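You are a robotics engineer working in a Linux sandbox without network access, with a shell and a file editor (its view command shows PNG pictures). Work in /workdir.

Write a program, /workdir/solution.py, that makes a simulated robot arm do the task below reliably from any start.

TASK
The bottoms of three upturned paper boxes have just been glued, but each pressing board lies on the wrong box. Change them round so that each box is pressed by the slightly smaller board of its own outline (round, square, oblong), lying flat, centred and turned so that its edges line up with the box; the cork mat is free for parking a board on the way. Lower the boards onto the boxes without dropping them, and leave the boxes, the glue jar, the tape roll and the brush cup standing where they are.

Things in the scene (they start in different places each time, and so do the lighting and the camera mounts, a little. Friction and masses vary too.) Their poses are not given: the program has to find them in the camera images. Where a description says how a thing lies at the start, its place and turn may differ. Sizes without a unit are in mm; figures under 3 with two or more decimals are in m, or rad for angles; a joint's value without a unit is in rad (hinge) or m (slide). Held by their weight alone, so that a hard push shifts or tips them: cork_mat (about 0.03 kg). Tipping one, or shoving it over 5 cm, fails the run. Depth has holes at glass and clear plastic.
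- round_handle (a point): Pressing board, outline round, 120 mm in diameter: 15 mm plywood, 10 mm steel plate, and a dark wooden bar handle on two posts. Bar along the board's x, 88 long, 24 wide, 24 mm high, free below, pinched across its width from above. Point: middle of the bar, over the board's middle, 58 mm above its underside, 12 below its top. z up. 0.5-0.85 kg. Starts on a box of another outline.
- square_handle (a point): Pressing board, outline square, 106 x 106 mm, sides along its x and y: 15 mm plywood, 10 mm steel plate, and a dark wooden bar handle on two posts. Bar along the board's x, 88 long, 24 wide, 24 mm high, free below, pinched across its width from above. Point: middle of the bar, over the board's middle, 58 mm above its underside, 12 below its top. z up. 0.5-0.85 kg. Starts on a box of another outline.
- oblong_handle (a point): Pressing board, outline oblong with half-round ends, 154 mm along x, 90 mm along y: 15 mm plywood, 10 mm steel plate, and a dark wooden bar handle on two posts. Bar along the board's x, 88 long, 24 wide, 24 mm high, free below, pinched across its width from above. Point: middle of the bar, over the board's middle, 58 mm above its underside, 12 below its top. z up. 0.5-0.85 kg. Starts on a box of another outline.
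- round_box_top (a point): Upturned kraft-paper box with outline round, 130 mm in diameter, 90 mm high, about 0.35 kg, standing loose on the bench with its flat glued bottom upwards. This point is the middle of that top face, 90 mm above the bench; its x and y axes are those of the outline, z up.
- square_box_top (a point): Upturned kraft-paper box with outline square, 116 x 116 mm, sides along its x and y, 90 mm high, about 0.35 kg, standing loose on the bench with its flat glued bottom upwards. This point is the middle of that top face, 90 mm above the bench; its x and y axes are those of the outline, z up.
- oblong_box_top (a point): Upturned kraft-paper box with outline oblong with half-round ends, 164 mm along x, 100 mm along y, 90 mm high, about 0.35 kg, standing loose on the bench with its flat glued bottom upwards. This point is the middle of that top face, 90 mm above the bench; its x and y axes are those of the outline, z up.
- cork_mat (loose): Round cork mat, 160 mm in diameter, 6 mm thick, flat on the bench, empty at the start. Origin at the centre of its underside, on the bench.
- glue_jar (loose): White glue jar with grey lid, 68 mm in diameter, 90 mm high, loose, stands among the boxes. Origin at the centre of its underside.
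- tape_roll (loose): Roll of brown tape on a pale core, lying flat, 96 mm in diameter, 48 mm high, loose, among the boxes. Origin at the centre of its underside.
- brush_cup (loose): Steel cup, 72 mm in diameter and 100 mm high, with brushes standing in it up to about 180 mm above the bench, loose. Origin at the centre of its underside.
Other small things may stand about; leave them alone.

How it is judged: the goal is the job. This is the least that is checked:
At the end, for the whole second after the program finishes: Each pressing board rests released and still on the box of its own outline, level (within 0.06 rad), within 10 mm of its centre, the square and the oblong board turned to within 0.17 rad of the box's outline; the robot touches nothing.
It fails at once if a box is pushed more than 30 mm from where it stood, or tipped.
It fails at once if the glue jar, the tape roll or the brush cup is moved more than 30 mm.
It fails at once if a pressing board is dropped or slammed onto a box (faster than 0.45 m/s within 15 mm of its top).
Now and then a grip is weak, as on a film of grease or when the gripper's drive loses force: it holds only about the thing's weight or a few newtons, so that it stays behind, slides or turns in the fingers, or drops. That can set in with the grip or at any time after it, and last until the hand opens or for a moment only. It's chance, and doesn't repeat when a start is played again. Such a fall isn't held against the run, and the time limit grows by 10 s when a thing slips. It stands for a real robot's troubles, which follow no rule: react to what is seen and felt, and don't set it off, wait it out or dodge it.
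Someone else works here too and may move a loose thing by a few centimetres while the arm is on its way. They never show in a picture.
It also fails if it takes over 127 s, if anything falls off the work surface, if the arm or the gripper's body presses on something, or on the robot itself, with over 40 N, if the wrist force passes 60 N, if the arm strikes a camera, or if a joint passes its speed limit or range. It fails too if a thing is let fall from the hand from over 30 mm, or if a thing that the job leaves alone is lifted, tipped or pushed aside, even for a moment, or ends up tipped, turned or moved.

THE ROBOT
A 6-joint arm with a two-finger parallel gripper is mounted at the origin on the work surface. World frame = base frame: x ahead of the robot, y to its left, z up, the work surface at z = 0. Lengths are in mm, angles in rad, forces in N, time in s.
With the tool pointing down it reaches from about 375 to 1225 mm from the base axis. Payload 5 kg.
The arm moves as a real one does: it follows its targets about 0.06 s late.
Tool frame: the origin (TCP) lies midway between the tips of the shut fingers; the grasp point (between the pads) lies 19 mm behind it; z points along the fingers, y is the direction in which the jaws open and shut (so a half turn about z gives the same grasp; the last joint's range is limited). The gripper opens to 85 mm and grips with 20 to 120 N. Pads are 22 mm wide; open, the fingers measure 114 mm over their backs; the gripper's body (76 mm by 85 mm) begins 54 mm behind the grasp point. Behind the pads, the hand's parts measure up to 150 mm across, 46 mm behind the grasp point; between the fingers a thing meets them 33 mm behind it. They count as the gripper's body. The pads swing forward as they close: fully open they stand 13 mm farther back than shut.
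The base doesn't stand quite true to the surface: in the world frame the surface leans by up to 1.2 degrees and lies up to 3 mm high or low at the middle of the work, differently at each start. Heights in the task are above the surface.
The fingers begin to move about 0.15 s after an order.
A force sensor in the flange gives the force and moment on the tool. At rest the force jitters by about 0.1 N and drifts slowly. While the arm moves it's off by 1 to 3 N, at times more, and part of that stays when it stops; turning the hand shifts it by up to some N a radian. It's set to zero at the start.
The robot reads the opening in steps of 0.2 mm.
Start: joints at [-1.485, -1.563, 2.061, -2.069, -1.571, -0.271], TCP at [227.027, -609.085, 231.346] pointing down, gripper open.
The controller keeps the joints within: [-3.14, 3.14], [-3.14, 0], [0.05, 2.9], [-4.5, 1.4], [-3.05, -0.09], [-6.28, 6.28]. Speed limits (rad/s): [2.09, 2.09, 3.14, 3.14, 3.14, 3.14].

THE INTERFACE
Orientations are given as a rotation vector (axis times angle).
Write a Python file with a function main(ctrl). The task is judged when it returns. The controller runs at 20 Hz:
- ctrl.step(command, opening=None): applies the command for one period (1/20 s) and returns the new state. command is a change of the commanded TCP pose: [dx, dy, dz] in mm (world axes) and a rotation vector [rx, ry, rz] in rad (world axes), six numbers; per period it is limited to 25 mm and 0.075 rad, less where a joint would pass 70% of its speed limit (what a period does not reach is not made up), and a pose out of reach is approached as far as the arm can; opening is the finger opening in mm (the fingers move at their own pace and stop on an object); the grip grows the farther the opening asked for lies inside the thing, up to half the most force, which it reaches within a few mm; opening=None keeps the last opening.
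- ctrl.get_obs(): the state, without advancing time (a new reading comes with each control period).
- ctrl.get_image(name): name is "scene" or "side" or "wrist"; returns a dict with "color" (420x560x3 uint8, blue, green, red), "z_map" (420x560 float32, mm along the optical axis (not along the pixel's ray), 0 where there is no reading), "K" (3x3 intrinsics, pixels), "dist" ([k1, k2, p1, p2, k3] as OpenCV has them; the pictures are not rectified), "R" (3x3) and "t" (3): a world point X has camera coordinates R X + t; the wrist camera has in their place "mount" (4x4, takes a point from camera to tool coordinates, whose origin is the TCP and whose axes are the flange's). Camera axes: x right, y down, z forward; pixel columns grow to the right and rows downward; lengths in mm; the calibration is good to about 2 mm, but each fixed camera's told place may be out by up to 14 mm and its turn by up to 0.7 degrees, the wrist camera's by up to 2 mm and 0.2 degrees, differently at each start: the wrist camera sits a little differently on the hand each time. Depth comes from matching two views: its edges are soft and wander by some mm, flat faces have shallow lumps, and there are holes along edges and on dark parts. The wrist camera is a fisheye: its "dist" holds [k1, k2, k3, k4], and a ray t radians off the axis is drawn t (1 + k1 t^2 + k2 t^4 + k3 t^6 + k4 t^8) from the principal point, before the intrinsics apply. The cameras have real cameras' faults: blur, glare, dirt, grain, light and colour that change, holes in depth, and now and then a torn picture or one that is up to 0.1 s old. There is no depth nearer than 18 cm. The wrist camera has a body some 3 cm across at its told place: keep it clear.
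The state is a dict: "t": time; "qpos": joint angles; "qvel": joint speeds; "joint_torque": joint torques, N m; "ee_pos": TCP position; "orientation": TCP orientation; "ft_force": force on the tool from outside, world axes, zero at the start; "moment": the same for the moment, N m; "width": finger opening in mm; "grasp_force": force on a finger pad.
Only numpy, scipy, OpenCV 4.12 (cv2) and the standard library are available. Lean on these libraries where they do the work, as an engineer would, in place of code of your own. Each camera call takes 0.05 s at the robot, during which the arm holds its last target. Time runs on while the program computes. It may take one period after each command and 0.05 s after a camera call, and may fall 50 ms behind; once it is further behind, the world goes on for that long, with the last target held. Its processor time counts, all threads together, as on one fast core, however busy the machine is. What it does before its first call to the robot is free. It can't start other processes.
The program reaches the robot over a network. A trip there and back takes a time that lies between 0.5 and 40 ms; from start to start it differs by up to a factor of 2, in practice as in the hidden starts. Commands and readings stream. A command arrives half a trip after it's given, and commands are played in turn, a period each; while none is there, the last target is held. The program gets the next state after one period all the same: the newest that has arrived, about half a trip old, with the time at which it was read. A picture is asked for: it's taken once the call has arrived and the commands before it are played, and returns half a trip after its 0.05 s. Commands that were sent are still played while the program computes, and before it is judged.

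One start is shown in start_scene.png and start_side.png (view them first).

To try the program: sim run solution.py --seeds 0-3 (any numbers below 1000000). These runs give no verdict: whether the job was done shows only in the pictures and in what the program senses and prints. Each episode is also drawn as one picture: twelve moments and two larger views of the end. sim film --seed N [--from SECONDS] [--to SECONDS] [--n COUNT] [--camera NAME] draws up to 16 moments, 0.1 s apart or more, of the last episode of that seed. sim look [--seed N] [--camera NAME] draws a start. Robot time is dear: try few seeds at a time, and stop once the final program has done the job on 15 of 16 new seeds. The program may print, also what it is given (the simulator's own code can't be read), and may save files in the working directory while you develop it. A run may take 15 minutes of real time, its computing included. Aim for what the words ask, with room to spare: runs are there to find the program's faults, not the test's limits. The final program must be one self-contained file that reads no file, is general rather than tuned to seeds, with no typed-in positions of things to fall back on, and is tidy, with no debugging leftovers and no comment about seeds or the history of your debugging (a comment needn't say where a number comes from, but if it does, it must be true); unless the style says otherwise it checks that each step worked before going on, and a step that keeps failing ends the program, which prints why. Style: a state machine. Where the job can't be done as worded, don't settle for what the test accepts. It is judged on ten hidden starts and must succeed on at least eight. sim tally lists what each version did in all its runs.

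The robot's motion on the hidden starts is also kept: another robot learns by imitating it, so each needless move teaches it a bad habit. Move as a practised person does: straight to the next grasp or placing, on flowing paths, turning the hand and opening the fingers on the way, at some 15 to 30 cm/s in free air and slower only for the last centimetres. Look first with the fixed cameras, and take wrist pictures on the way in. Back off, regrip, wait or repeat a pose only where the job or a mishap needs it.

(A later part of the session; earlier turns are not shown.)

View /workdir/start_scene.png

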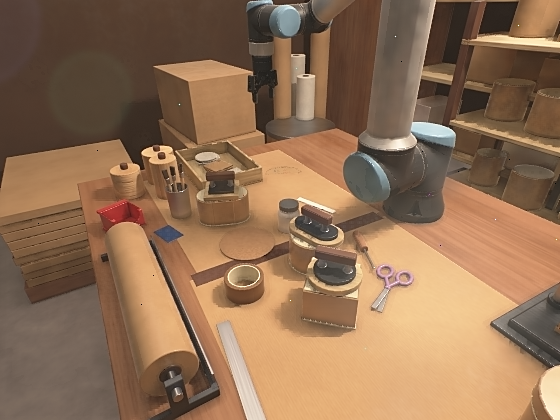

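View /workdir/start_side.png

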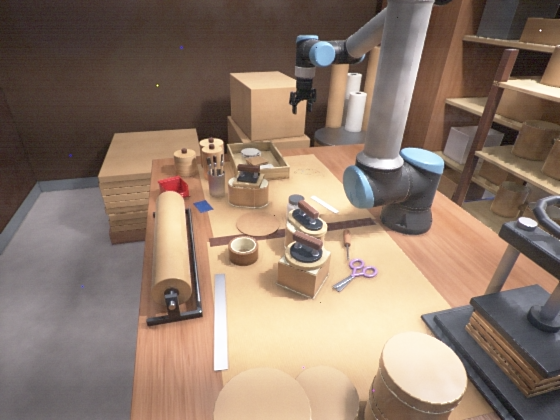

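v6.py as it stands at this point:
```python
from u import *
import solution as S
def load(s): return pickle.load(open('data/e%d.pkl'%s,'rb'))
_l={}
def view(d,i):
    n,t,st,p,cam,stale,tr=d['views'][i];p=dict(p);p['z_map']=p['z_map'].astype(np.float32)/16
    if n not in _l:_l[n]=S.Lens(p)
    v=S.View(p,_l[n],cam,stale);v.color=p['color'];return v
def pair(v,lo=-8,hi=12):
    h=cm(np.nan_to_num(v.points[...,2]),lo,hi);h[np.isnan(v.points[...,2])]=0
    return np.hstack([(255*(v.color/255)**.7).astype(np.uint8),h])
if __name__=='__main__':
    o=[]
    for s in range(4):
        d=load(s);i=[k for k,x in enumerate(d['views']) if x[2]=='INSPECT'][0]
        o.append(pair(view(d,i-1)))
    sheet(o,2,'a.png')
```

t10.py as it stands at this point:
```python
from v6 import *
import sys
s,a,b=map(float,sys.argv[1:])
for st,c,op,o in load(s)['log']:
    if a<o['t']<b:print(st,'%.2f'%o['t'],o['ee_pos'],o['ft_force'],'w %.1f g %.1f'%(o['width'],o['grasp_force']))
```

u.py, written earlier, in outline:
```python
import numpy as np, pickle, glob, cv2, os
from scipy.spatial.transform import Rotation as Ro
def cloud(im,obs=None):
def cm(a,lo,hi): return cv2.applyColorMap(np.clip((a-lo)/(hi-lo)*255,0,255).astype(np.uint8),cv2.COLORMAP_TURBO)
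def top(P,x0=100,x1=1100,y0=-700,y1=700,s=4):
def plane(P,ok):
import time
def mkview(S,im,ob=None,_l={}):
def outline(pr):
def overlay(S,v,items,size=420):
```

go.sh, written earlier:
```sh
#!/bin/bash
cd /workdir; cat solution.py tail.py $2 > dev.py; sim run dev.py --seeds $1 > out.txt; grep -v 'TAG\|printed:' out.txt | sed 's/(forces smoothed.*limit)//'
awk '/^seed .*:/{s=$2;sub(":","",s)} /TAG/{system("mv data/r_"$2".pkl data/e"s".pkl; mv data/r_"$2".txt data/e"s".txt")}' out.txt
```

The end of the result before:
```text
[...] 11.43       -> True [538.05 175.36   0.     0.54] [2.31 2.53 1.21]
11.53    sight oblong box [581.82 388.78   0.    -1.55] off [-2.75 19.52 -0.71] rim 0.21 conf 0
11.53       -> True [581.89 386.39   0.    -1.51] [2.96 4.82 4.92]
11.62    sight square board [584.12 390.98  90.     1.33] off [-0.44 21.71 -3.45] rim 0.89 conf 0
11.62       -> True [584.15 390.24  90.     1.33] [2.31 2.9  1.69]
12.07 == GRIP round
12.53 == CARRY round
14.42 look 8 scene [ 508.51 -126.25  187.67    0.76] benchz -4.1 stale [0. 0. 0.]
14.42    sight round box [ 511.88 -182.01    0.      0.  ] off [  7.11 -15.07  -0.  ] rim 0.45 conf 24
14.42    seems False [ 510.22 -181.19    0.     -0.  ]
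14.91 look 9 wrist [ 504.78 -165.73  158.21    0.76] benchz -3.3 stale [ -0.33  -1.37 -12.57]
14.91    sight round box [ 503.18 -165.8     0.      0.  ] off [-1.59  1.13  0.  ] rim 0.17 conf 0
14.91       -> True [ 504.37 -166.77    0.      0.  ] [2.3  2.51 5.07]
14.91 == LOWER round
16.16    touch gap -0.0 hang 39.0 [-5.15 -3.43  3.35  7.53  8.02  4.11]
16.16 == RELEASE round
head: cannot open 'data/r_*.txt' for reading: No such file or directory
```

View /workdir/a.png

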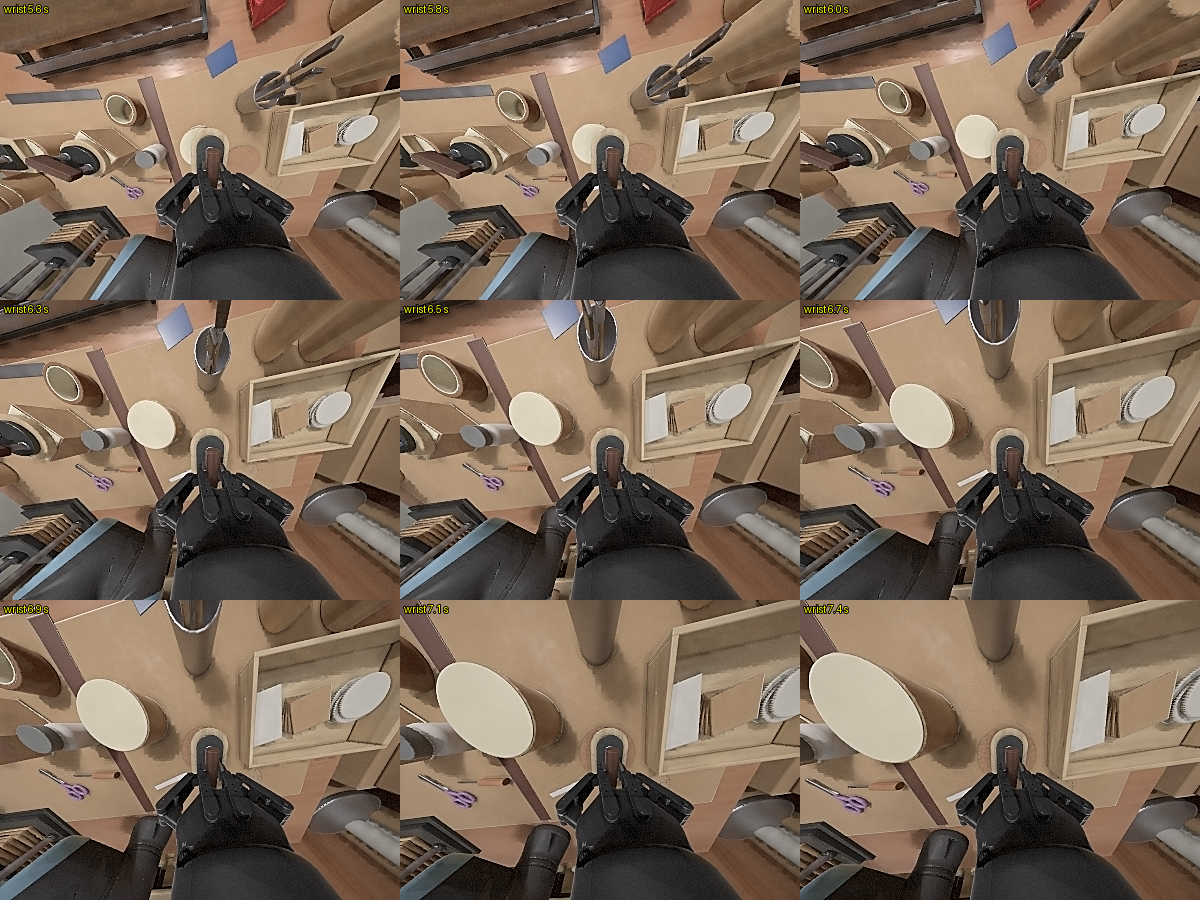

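```bash
cd /workdir; cp a.png f115.png; cat > t11.py <<'E'
from v6 import *
im=cv2.imread('f115.png');fr=[im[r*300:r*300+300,c*400:c*400+400] for r in range(3) for c in range(3)]
sheet([cv2.resize(f[118:188,180:240],None,fx=6,fy=6,interpolation=cv2.INTER_CUBIC) for f in fr],5,'a.png')
for s in [10,11,12,13,14,15,16,17,24,25,26,27,28,115]:
    d=load(s);out=[];B=[]
    txt=open('data/e%d.txt'%s).read().split('\n');sh={};cur=None
    for l in txt:
        w=l.split()
        if len(w)>3 and w[1]=='==':cur=w[3]
        if len(w)>3 and w[1]=='look':sh[int(w[2])]=cur
    for i,x in enumerate(d['views']):
        if x[0]!='wrist' or i<3:continue
        v=view(d,i);mount=S.FLIP@x[3]['mount'];hand=v.camera@np.linalg.inv(mount);B.append([*hand[:2,3],(v.bench@S.pose_at(*hand[:2,3]))[2,3],*v.bench[2,:2],i,hand[2,3]])
        if x[2]=='CARRY':
            pl,st,_=S.BOARD_MODELS[sh[i]].solids;P,f=v.around(hand@S.pose_at(z=-39),pl.radius,pl.top)
            k=f&(pl.outline_distance(P)<-3)&(st.outline_distance(P)>5);sl=15-P[k,2];sl=sl[(sl>-5)&(sl<30)];out.append('%s%d:%.1f'%(sh[i][0],len(sl),np.median(sl) if len(sl) else 99))
    B=np.array(B);A=np.c_[B[:,:2],np.ones(len(B))];c=S.least_squares(lambda c:A@c-B[:,2],np.zeros(3),loss='soft_l1',f_scale=.3).x;r=B[:,2]-A@c;t=np.linalg.norm(B[:,3:5]-np.median(B[:,3:5],0),axis=1)
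    print(s,' '.join(out));print('     z res',np.round(r,1),'max tilt dev %.3f'%t.max())
E
python3 t11.py
```

View /workdir/a.png

```text
10 s477:1.1 s494:1.3 o386:1.0 r462:0.9 r459:1.0 s487:1.2 s487:1.2
     z res [-0.1  0.2 -0.2  0.3  0.2  0.5 -0.4  0.  -0.3  0.2 -0.5  0.4 -0.5  0.2 -0.6] max tilt dev 0.003
11 r450:0.8 s454:0.6 s454:0.7 o365:1.2 r477:1.2 r470:1.3
     z res [ 0.1  0.4  0.3 -0.1  0.6 -0.4 -0.7 -0.4  0.1  1.  -0.2 -1.1 -0.4  0.4  0.2] max tilt dev 0.004
12 r515:2.1 s528:2.3 s533:2.4 o422:2.1 o428:2.2 r769:7.0
     z res [-1.1  0.1 -0.1  0.4  0.4 -0.   0.2  0.6 -0.5 -0.2  0.1 -0.6 -0.   0.3 -0.3] max tilt dev 0.003
13 r491:2.1 r468:2.1 s497:2.0 s493:2.1 o412:2.3 r476:1.9 r482:1.9
     z res [-0.1  0.5  0.3 -0.8 -0.4  0.4 -0.2 -0.8  0.7 -0.4  0.  -0.9  0.5  0.6 -0.   0.   0.1] max tilt dev 0.004
14 o429:2.1 o428:2.1 r512:1.7 r515:1.7 s522:2.0 o352:0.3 o358:0.5
     z res [-0.  -0.3 -0.2  0.5 -0.1  0.3 -0.2 -1.2  0.2  0.1  0.2  0.4 -0.2  0.1  0.2 -0.7] max tilt dev 0.002
15 r372:-0.4 s405:0.2 s403:0.2 o316:0.5 r408:0.9 r415:1.0
     z res [ 0.2 -0.8  0.5 -0.1  0.1  0.  -0.9  1.3 -0.   0.1 -0.8  0.6 -1.1  0.1 -1.   0.7] max tilt dev 0.002
16 s525:1.9 s537:2.0 o435:1.9 o437:2.0 r541:2.1 r529:2.1 s470:0.2 s473:0.2
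     z res [-0.3  0.5  0.5 -0.3  0.2  0.1 -0.1 -0.8  0.9  0.3 -0.5 -0.1  0.2 -0.2  0.1  0.1 -0.8] max tilt dev 0.003
17 s478:1.5 s488:1.5 o379:1.5 o386:1.5 r501:1.5 r486:1.6 s455:0.7 s450:0.7
     z res [-0.   0.3 -0.   0.2 -0.2  0.2  0.2 -0.2  0.3 -0.5  0.1 -0.2  0.3 -0.5  0.1 -0.7  1.4 -0.7] max tilt dev 0.002
24 r428:1.0 r322:1.0 s439:1.2 s445:1.1 o339:1.0 o335:1.1 r436:1.1 r401:1.1
     z res [-0.2  0.2  0.2  0.2 -0.5  0.1 -0.1  1.2 -0.4 -0.2  0.2  0.1  0.1  0.3 -0.4  0.  -0.  -0.1  0.3 -1.3] max tilt dev 0.003
25 s523:2.1 s517:2.1 o421:1.9 o428:1.9 r460:0.8 r473:0.9 s534:2.6 s519:2.5
     z res [ 0.   0.4  0.3 -0.6  0.2  0.   0.1  0.1  0.2 -0.5 -0.1 -0.7  0.  -0.   0.2  0.2 -0.7 -0.   0.1 -0.6] max tilt dev 0.008
26 r550:2.0 r551:2.0 s539:1.9 s537:1.8 o441:1.5 o433:1.7 r479:0.6 r482:0.6
     z res [ 0.2  0.6  0.3 -0.6 -0.   0.2 -0.1 -0.7 -0.4  0.6  0.2 -0.2  0.1  0.1  0.5 -0.3 -0.4 -0.1] max tilt dev 0.001
27 r420:1.2 r427:1.3 s454:1.5 s463:1.5 o346:1.4 o355:1.5 r420:1.1
     z res [ 0.1  0.4  0.4 -0.4 -0.   0.2 -0.  -0.5  0.8 -0.2 -0.2  0.4  0.3 -0.5 -0.1 -0.9] max tilt dev 0.004
28 s460:1.1 s452:1.1 o332:0.7 o343:0.7 r434:0.9 s444:0.8 s451:0.9
     z res [-0.1  0.3 -0.1 -1.3 -0.3  0.2 -0.   0.2 -0.4 -0.3  0.6 -0.6  0.2  0.1 -0.2  0.6  0.6] max tilt dev 0.006
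115 o291:0.3 o300:0.4 r390:0.3 s383:-0.7 o270:-0.4 o270:-0.3
     z res [-0.1 -0.2  0.   0.1  0.2  0.1  0.2 -0.6  0.6 -0.4 -0.1  0.   0.6 -0.3] max tilt dev 0.007
```

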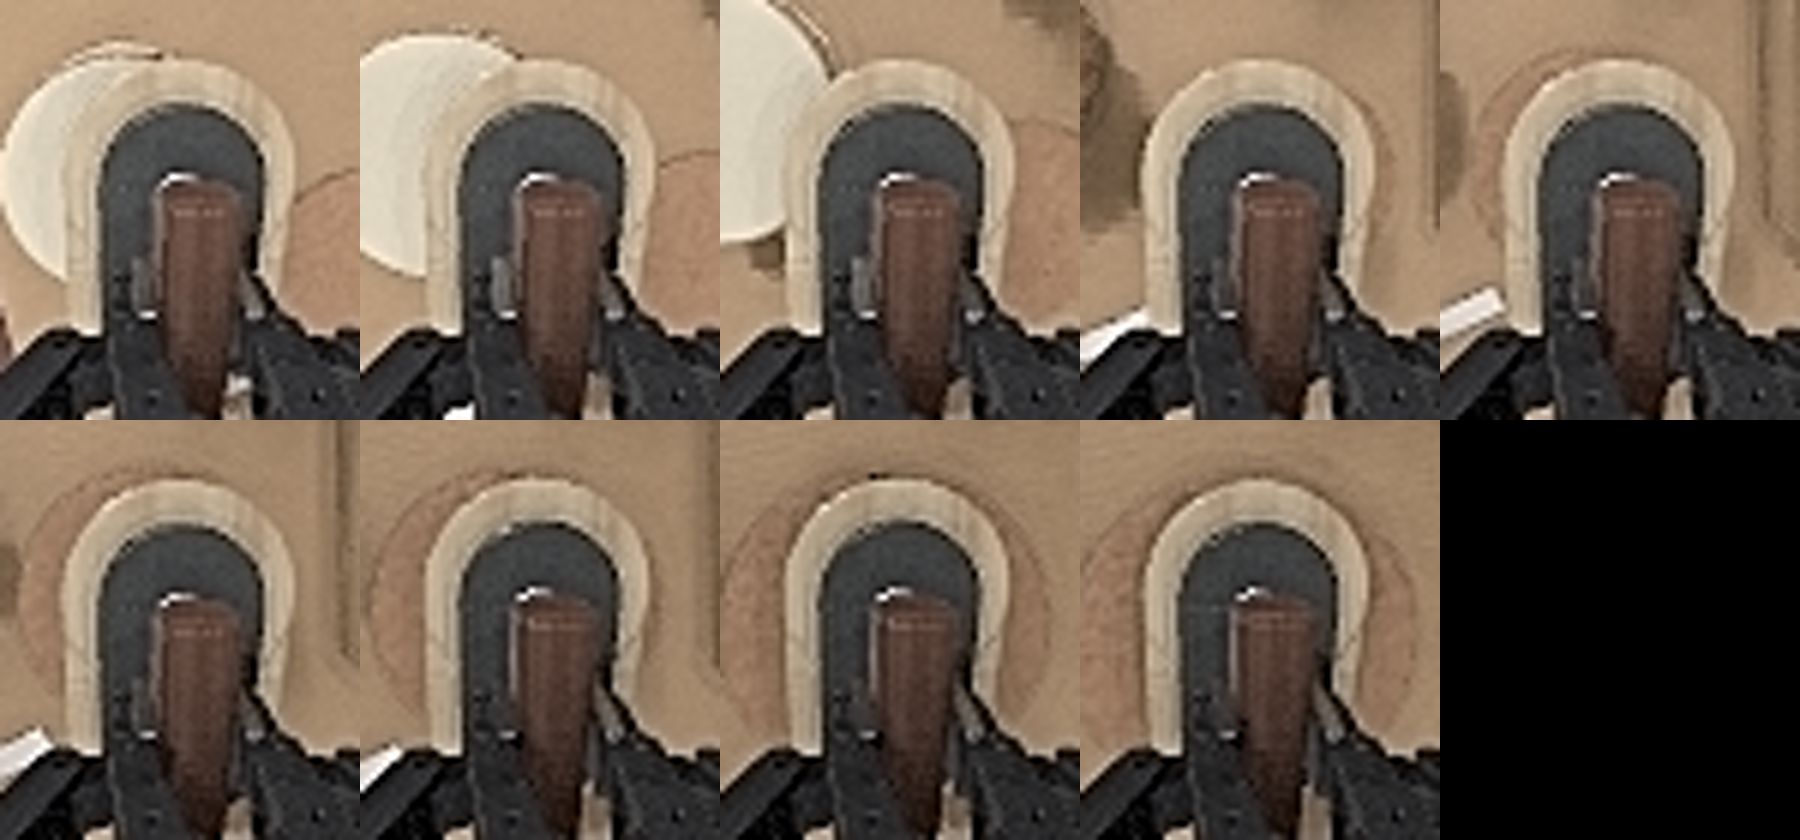

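```bash
cd /workdir; cat > t12.py <<'E'
from v6 import *
rng=np.random.default_rng(1)
for s,ids in((115,(2,3,4,5,6)),(25,(2,4,5,6)),(3,(2,4,5,6))):
    d=load(s)
    for i in ids:
        v=view(d,i);W=S.transform(v.bench,v.points);o=[];h=d['views'][i][6][-1][1];t=time.time()
        for a in range(6):
            for b in range(6):
                B=S.fit_bench(W[a::6,b::6].reshape(-1,3));o.append([(B@S.pose_at(*h[:2]))[2,3],1e3*B[2,0],1e3*B[2,1]])
        print(s,i,'z under hand, tilt mrad: min',np.min(o,0),'max',np.max(o,0),'%.1f ms'%((time.time()-t)/36*1e3))
E
OMP_NUM_THREADS=1 python3 t12.py; python3 -c "
from v6 import *
d=load(115);sheet([pair(view(d,i)) for i in(5,6)],1,'a.png')"; python3 t10.py 115 6.55 8.0
```

View /workdir/a.png

```text
115 2 z under hand, tilt mrad: min [  1.4  -13.36 -25.68] max [  8.74  -5.84 -10.54] 0.5 ms
115 3 z under hand, tilt mrad: min [-2.38 -4.84 -8.34] max [-2.2  -3.74 -7.85] 0.7 ms
115 4 z under hand, tilt mrad: min [-3.12 -4.65 -7.64] max [-3.   -3.71 -7.08] 0.7 ms
115 5 z under hand, tilt mrad: min [-2.64 -4.49 -8.25] max [-2.51 -3.76 -7.77] 0.7 ms
115 6 z under hand, tilt mrad: min [-1.76 -4.96 -7.59] max [-1.59 -3.86 -7.  ] 0.7 ms
25 2 z under hand, tilt mrad: min [ 14.51 -32.92 -34.68] max [ 20.98  -0.45 -13.24] 0.4 ms
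25 4 z under hand, tilt mrad: min [  1.57 -11.62  -6.61] max [  1.67 -10.69  -5.79] 0.7 ms
25 5 z under hand, tilt mrad: min [  3.48 -12.74  -8.  ] max [  3.65 -11.42  -7.27] 0.7 ms
25 6 z under hand, tilt mrad: min [  3.5  -13.95  -8.06] max [  3.63 -12.96  -7.26] 0.7 ms
3 2 z under hand, tilt mrad: min [ -8.69   0.02 -14.1 ] max [ 2.08 20.6   5.61] 0.4 ms
3 4 z under hand, tilt mrad: min [ 1.23 19.6   1.37] max [ 1.43 20.95  2.15] 0.7 ms
3 5 z under hand, tilt mrad: min [ 0.31 20.5   1.24] max [ 0.41 21.52  1.72] 0.6 ms
3 6 z under hand, tilt mrad: min [-3.85 19.96  0.97] max [-3.75 20.66  2.15] 0.6 ms
CARRY 6.58 [ 382.86 -330.59  137.32] [ 1.1  -3.63 -3.78] w 23.2 g 59.5
CARRY 6.63 [ 382.21 -331.41  129.28] [ 1.39 -3.75 -3.75] w 23.2 g 59.5
CARRY 6.68 [ 382.02 -331.53  120.64] [ 0.32 -1.75 -5.32] w 23.2 g 59.5
LOWER 6.83 [ 381.53 -330.61  103.59] [ 1.42 -2.17 -7.69] w 23.2 g 59.3
LOWER 6.88 [ 382.04 -331.31  101.48] [ 2.41 -3.49 -1.31] w 23.2 g 59.6
LOWER 6.93 [ 382.29 -331.76   94.64] [ 1.81 -3.34 -3.63] w 23.2 g 59.6
LOWER 6.98 [ 382.18 -331.58   85.92] [ 3.19 -2.37 -5.56] w 23.2 g 59.6
LOWER 7.03 [ 382.07 -331.38   76.96] [ 1.99 -2.33 -6.45] w 23.2 g 59.6
LOWER 7.08 [ 381.95 -331.23   68.49] [ 1.2  -3.16 -7.16] w 23.2 g 59.5
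LOWER 7.13 [ 381.84 -331.08   61.56] [ 1.53 -2.9  -7.63] w 23.2 g 59.5
LOWER 7.18 [ 381.8  -331.04   56.59] [ 1.63 -3.28 -6.51] w 23.2 g 59.5
LOWER 7.23 [ 381.79 -331.03   53.11] [ 1.69 -1.99 -6.64] w 23.2 g 59.5
LOWER 7.28 [ 381.81 -331.05   50.75] [ 1.59 -2.77 -6.38] w 23.2 g 59.5
LOWER 7.33 [ 381.85 -331.11   49.16] [ 1.54 -2.16 -7.1 ] w 23.2 g 59.5
LOWER 7.38 [ 381.9  -331.17   48.04] [ 1.54 -2.07 -6.23] w 23.2 g 59.5
LOWER 7.43 [ 381.91 -331.18   47.24] [ 1.53 -2.11 -5.6 ] w 23.2 g 59.5
LOWER 7.48 [ 381.92 -331.21   46.7 ] [ 1.13 -2.52 -5.98] w 23.2 g 59.5
LOWER 7.53 [ 381.94 -331.23   46.33] [ 1.73 -1.95 -5.29] w 23.2 g 59.5
LOWER 7.58 [ 381.95 -331.25   46.03] [ 1.57 -2.04 -5.5 ] w 23.2 g 59.5
LOWER 7.63 [ 381.96 -331.27   45.76] [ 1.37 -2.04 -5.3 ] w 23.2 g 59.5
LOWER 7.68 [ 381.96 -331.28   45.47] [ 1.16 -2.09 -5.78] w 23.2 g 59.5
LOWER 7.73 [ 381.96 -331.28   45.17] [ 1.16 -2.04 -5.97] w 23.2 g 59.5
LOWER 7.78 [ 381.96 -331.28   44.87] [ 1.26 -2.14 -5.92] w 23.2 g 59.5
LOWER 7.83 [ 381.97 -331.29   44.58] [ 1.6  -1.61 -5.85] w 23.2 g 59.5
LOWER 7.88 [ 381.95 -331.26   44.26] [ 1.24 -1.78 -5.53] w 23.2 g 59.5
LOWER 7.93 [ 382.04 -331.38   44.09] [ 1.09 -0.09  2.21] w 23.2 g 60.6
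LOWER 7.98 [ 382.15 -331.57   43.96] [0.28 1.85 8.41] w 23.2 g 61.6
```

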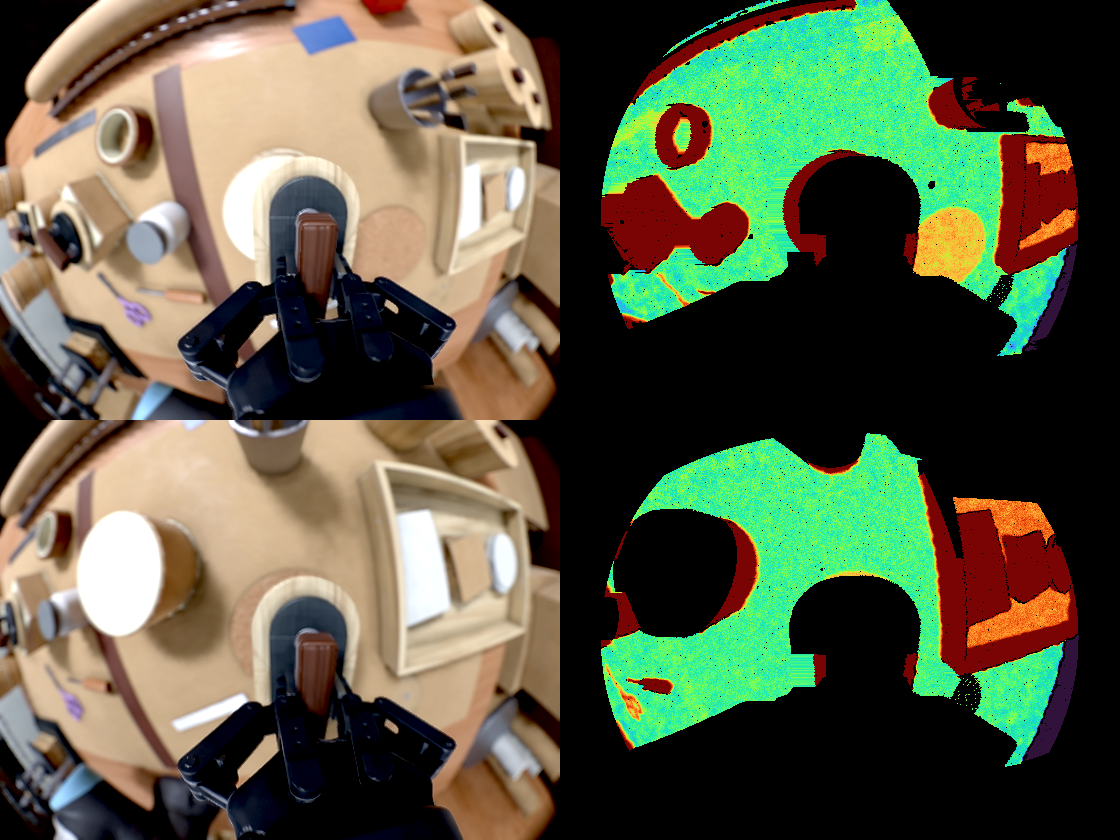

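```bash
cd /workdir; f=$(sim film --seed 115 --from 5.6 --to 7.37 --n 9 --camera wrist | grep -o '/workdir.*png'); g=$(sim film --seed 115 --from 7.1 --to 8.0 --n 9 --camera wrist | grep -o '/workdir.*png'); python3 - $f $g <<'E'
from u import *
import sys
F=lambda n:(lambda im:[cv2.cvtColor(im[r*300:r*300+300,c*400:c*400+400],6) for r in range(3) for c in range(3)])(cv2.imread(n))
a,b,c=F('f115.png'),F(sys.argv[1]),F(sys.argv[2])
sheet([cv2.resize(np.dstack([y,y,x]),None,fx=1.7,fy=1.7,interpolation=cv2.INTER_CUBIC) for x,y in [(a[i],b[i]) for i in(1,5,6,7,8)]+[(a[8],c[8])]],3,'a.png')
E
```

View /workdir/a.png

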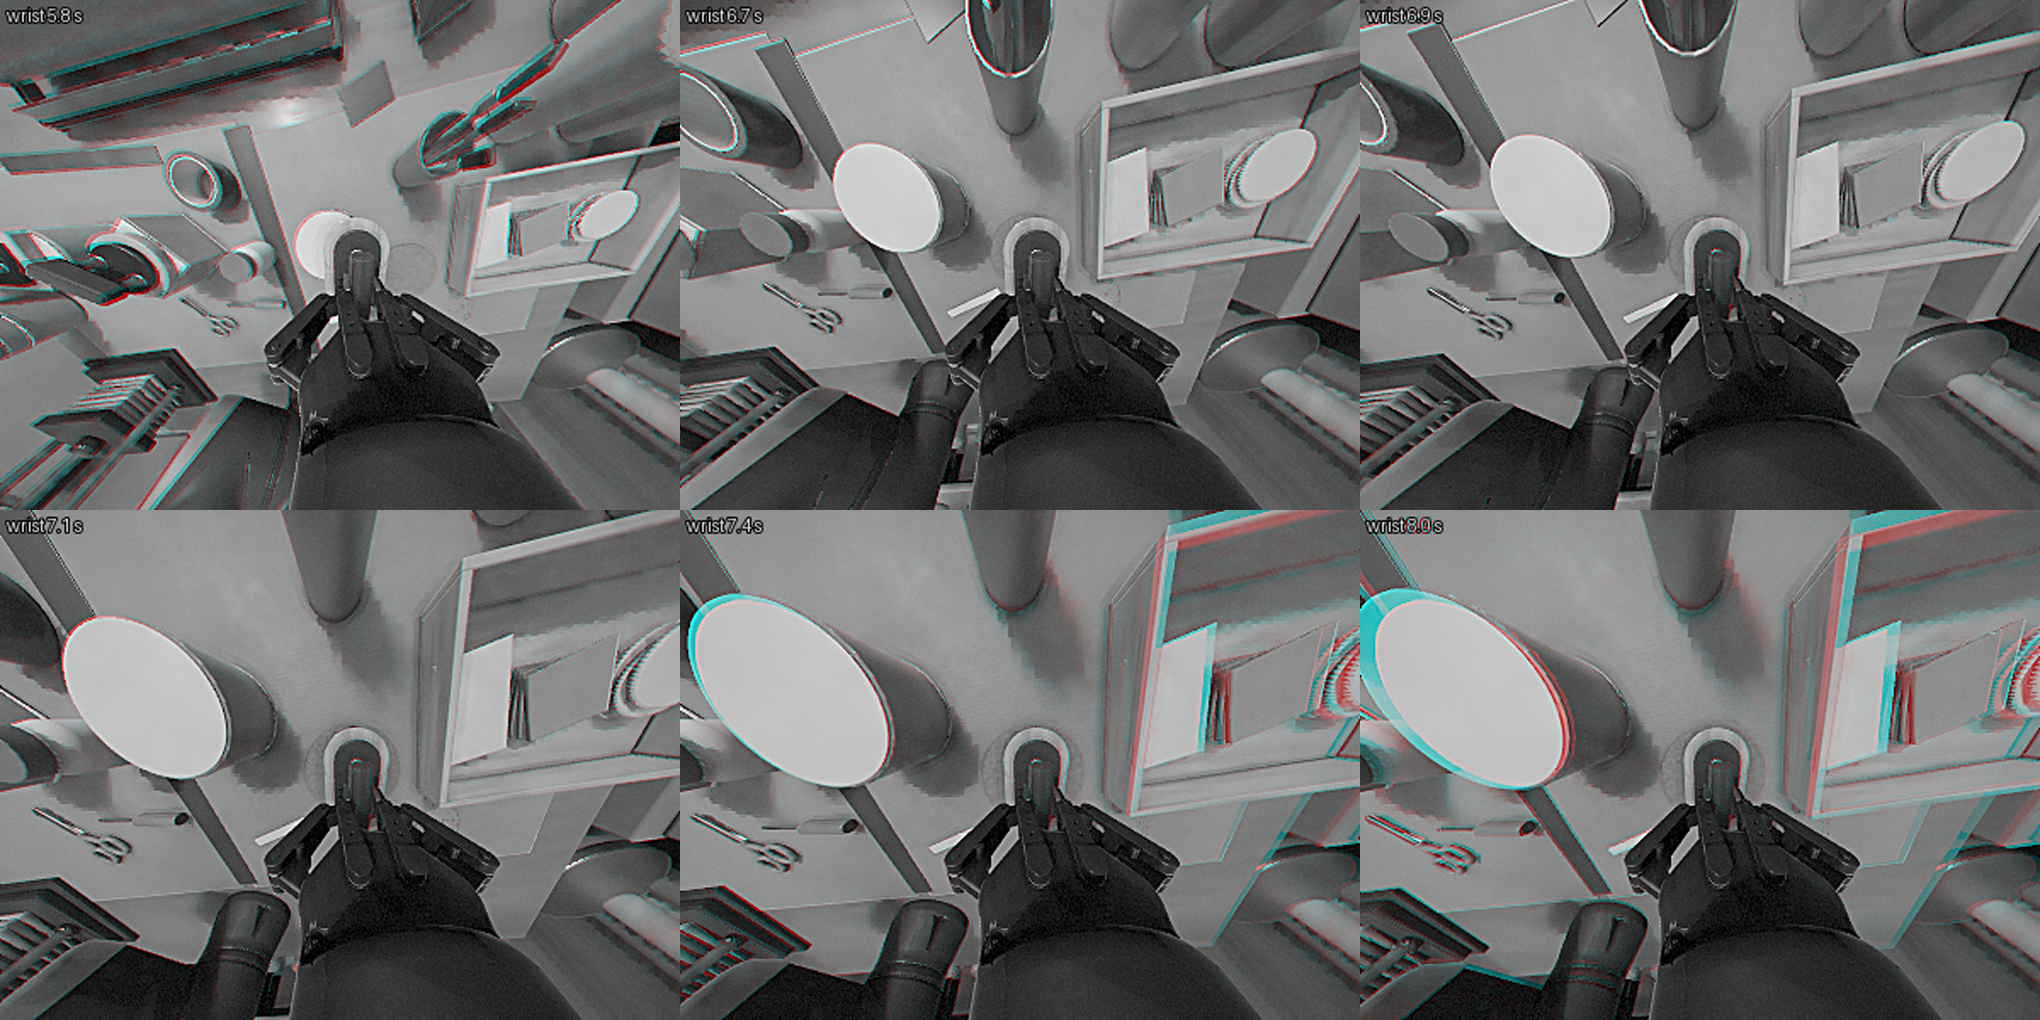

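```bash
cd /workdir; ls -tr pics/film_*_115.png; python3 - <<'E'
from u import *
e=cv2.imread(sorted(glob.glob('pics/film_*_115.png'),key=os.path.getmtime)[0])[675:1125,:600]
a=cv2.imread('f115.png')[600:900,800:1200]
Z=lambda x:cv2.resize(x,(2400,1800),interpolation=cv2.INTER_CUBIC)[640:1240,950:1600]
x,y=Z(a),Z(e);g=lambda v:cv2.cvtColor(v,6)
sheet([x,y,np.dstack([g(x),g(x),g(y)])],3,'a.png')
E
```

View /workdir/a.png

```text
pics/film_54_115.png
pics/film_55_115.png
```

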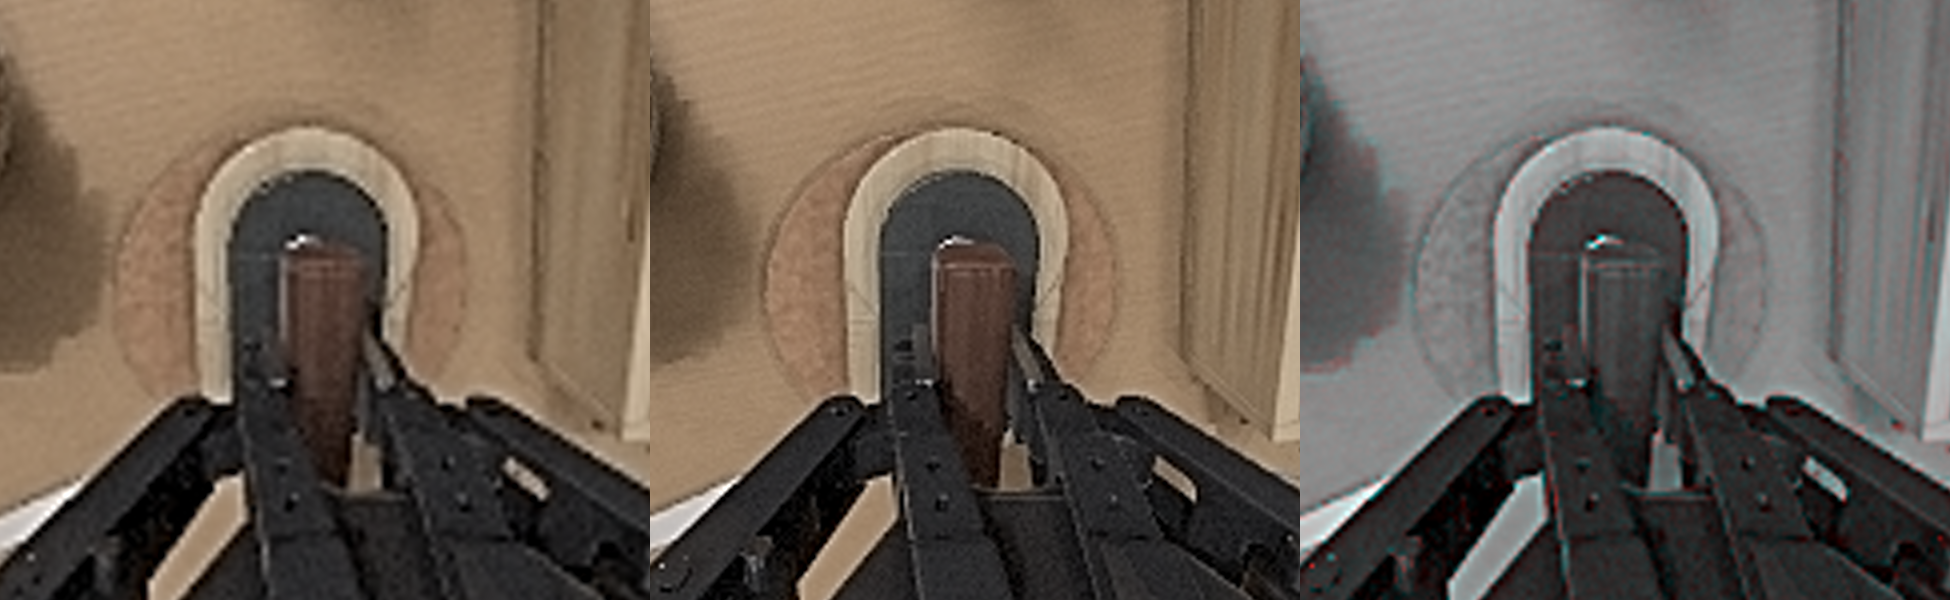

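```bash
cd /workdir; g=$(sim film --seed 115 --from 6.8 --to 7.6 --n 9 --camera wrist | grep -o '/workdir.*png'); h=$(sim film --seed 115 --from 6.83 --to 7.64 --n 9 --camera wrist | grep -o '/workdir.*png'); python3 - $g $h <<'E'
from u import *
import sys
F=lambda n:(lambda im:[cv2.GaussianBlur(cv2.cvtColor(im[r*300:r*300+300,c*400:c*400+400],6),(3,3),0).astype(np.float32) for r in range(im.shape[0]//300) for c in range(im.shape[1]//400)])(cv2.imread(n))
a,b,c=F('f115.png'),F(sys.argv[1]),F(sys.argv[2])
def size(f):
    n,l,s,_=cv2.connectedComponentsWithStats((f[:,:170]>185).astype(np.uint8));return round(float(np.sqrt(s[1:,4].max())),2) if n>1 else 0
def plate(f): return round(float(np.sum(np.clip((130-f[132:150,192:228])/60,0,1))),1)
print('failed box size',[size(f) for f in a[5:]],'plate',[plate(f) for f in a])
print('replay 6.8..7.6',[size(f) for f in b],[plate(f) for f in b]);print('replay +.03    ',[size(f) for f in c])
E
```

```text
failed box size [54.6, 60.71, 79.7, 91.54] plate [271.5, 279.2, 291.6, 295.6, 299.6, 312.9, 322.4, 336.5, 331.8]
replay 6.8..7.6 [58.47, 60.5, 68.53, 78.92, 87.09, 91.62, 93.98, 95.09, 95.75] [315.5, 318.0, 324.5, 329.6, 331.2, 331.7, 331.7, 331.1, 331.4]
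replay +.03     [58.47, 60.5, 68.53, 78.92, 87.09, 91.62, 93.98, 95.09, 95.75]
```

```bash
cd /workdir; mkdir -p devel; for f in *.py go.sh out.txt a.png b.png c.png f115.png data; do [ $f != solution.py ] && mv $f devel/; done; rm -rf __pycache__
grep -n -i 'seed\|debug\|pickle\|open(' solution.py; python3 - <<'E'
import ast,re
s=open('solution.py').read();t=ast.parse(s)
names=[n.name for n in ast.walk(t) if isinstance(n,(ast.FunctionDef,ast.ClassDef))]+[n.asname or n.name for n in ast.walk(t) if isinstance(n,ast.alias)]+re.findall(r'^([A-Z_]+) =',s,re.M)
print('unused:',[n for n in names if len(re.findall(r'\b%s\b'%n,s,re.I))<2])
E
sim tally | tail -3; ls
```

```text
unused: ['main']
version 12, dev.py: 1 runs, on seeds 27; peak wrist force 12 N, highest fall 0 mm, largest shift of a thing to be left alone 0 mm
version 13, solution.py as it stands: 16 runs, on seeds 100-115; peak wrist force 63 N, highest fall 0 mm, largest shift of a thing to be left alone 0 mm
version 14, dev.py: 1 runs, on seeds 115; peak wrist force 10 N, highest fall 0 mm, largest shift of a thing to be left alone 0 mm
devel
pics
solution.py
start_scene.png
start_side.png
```

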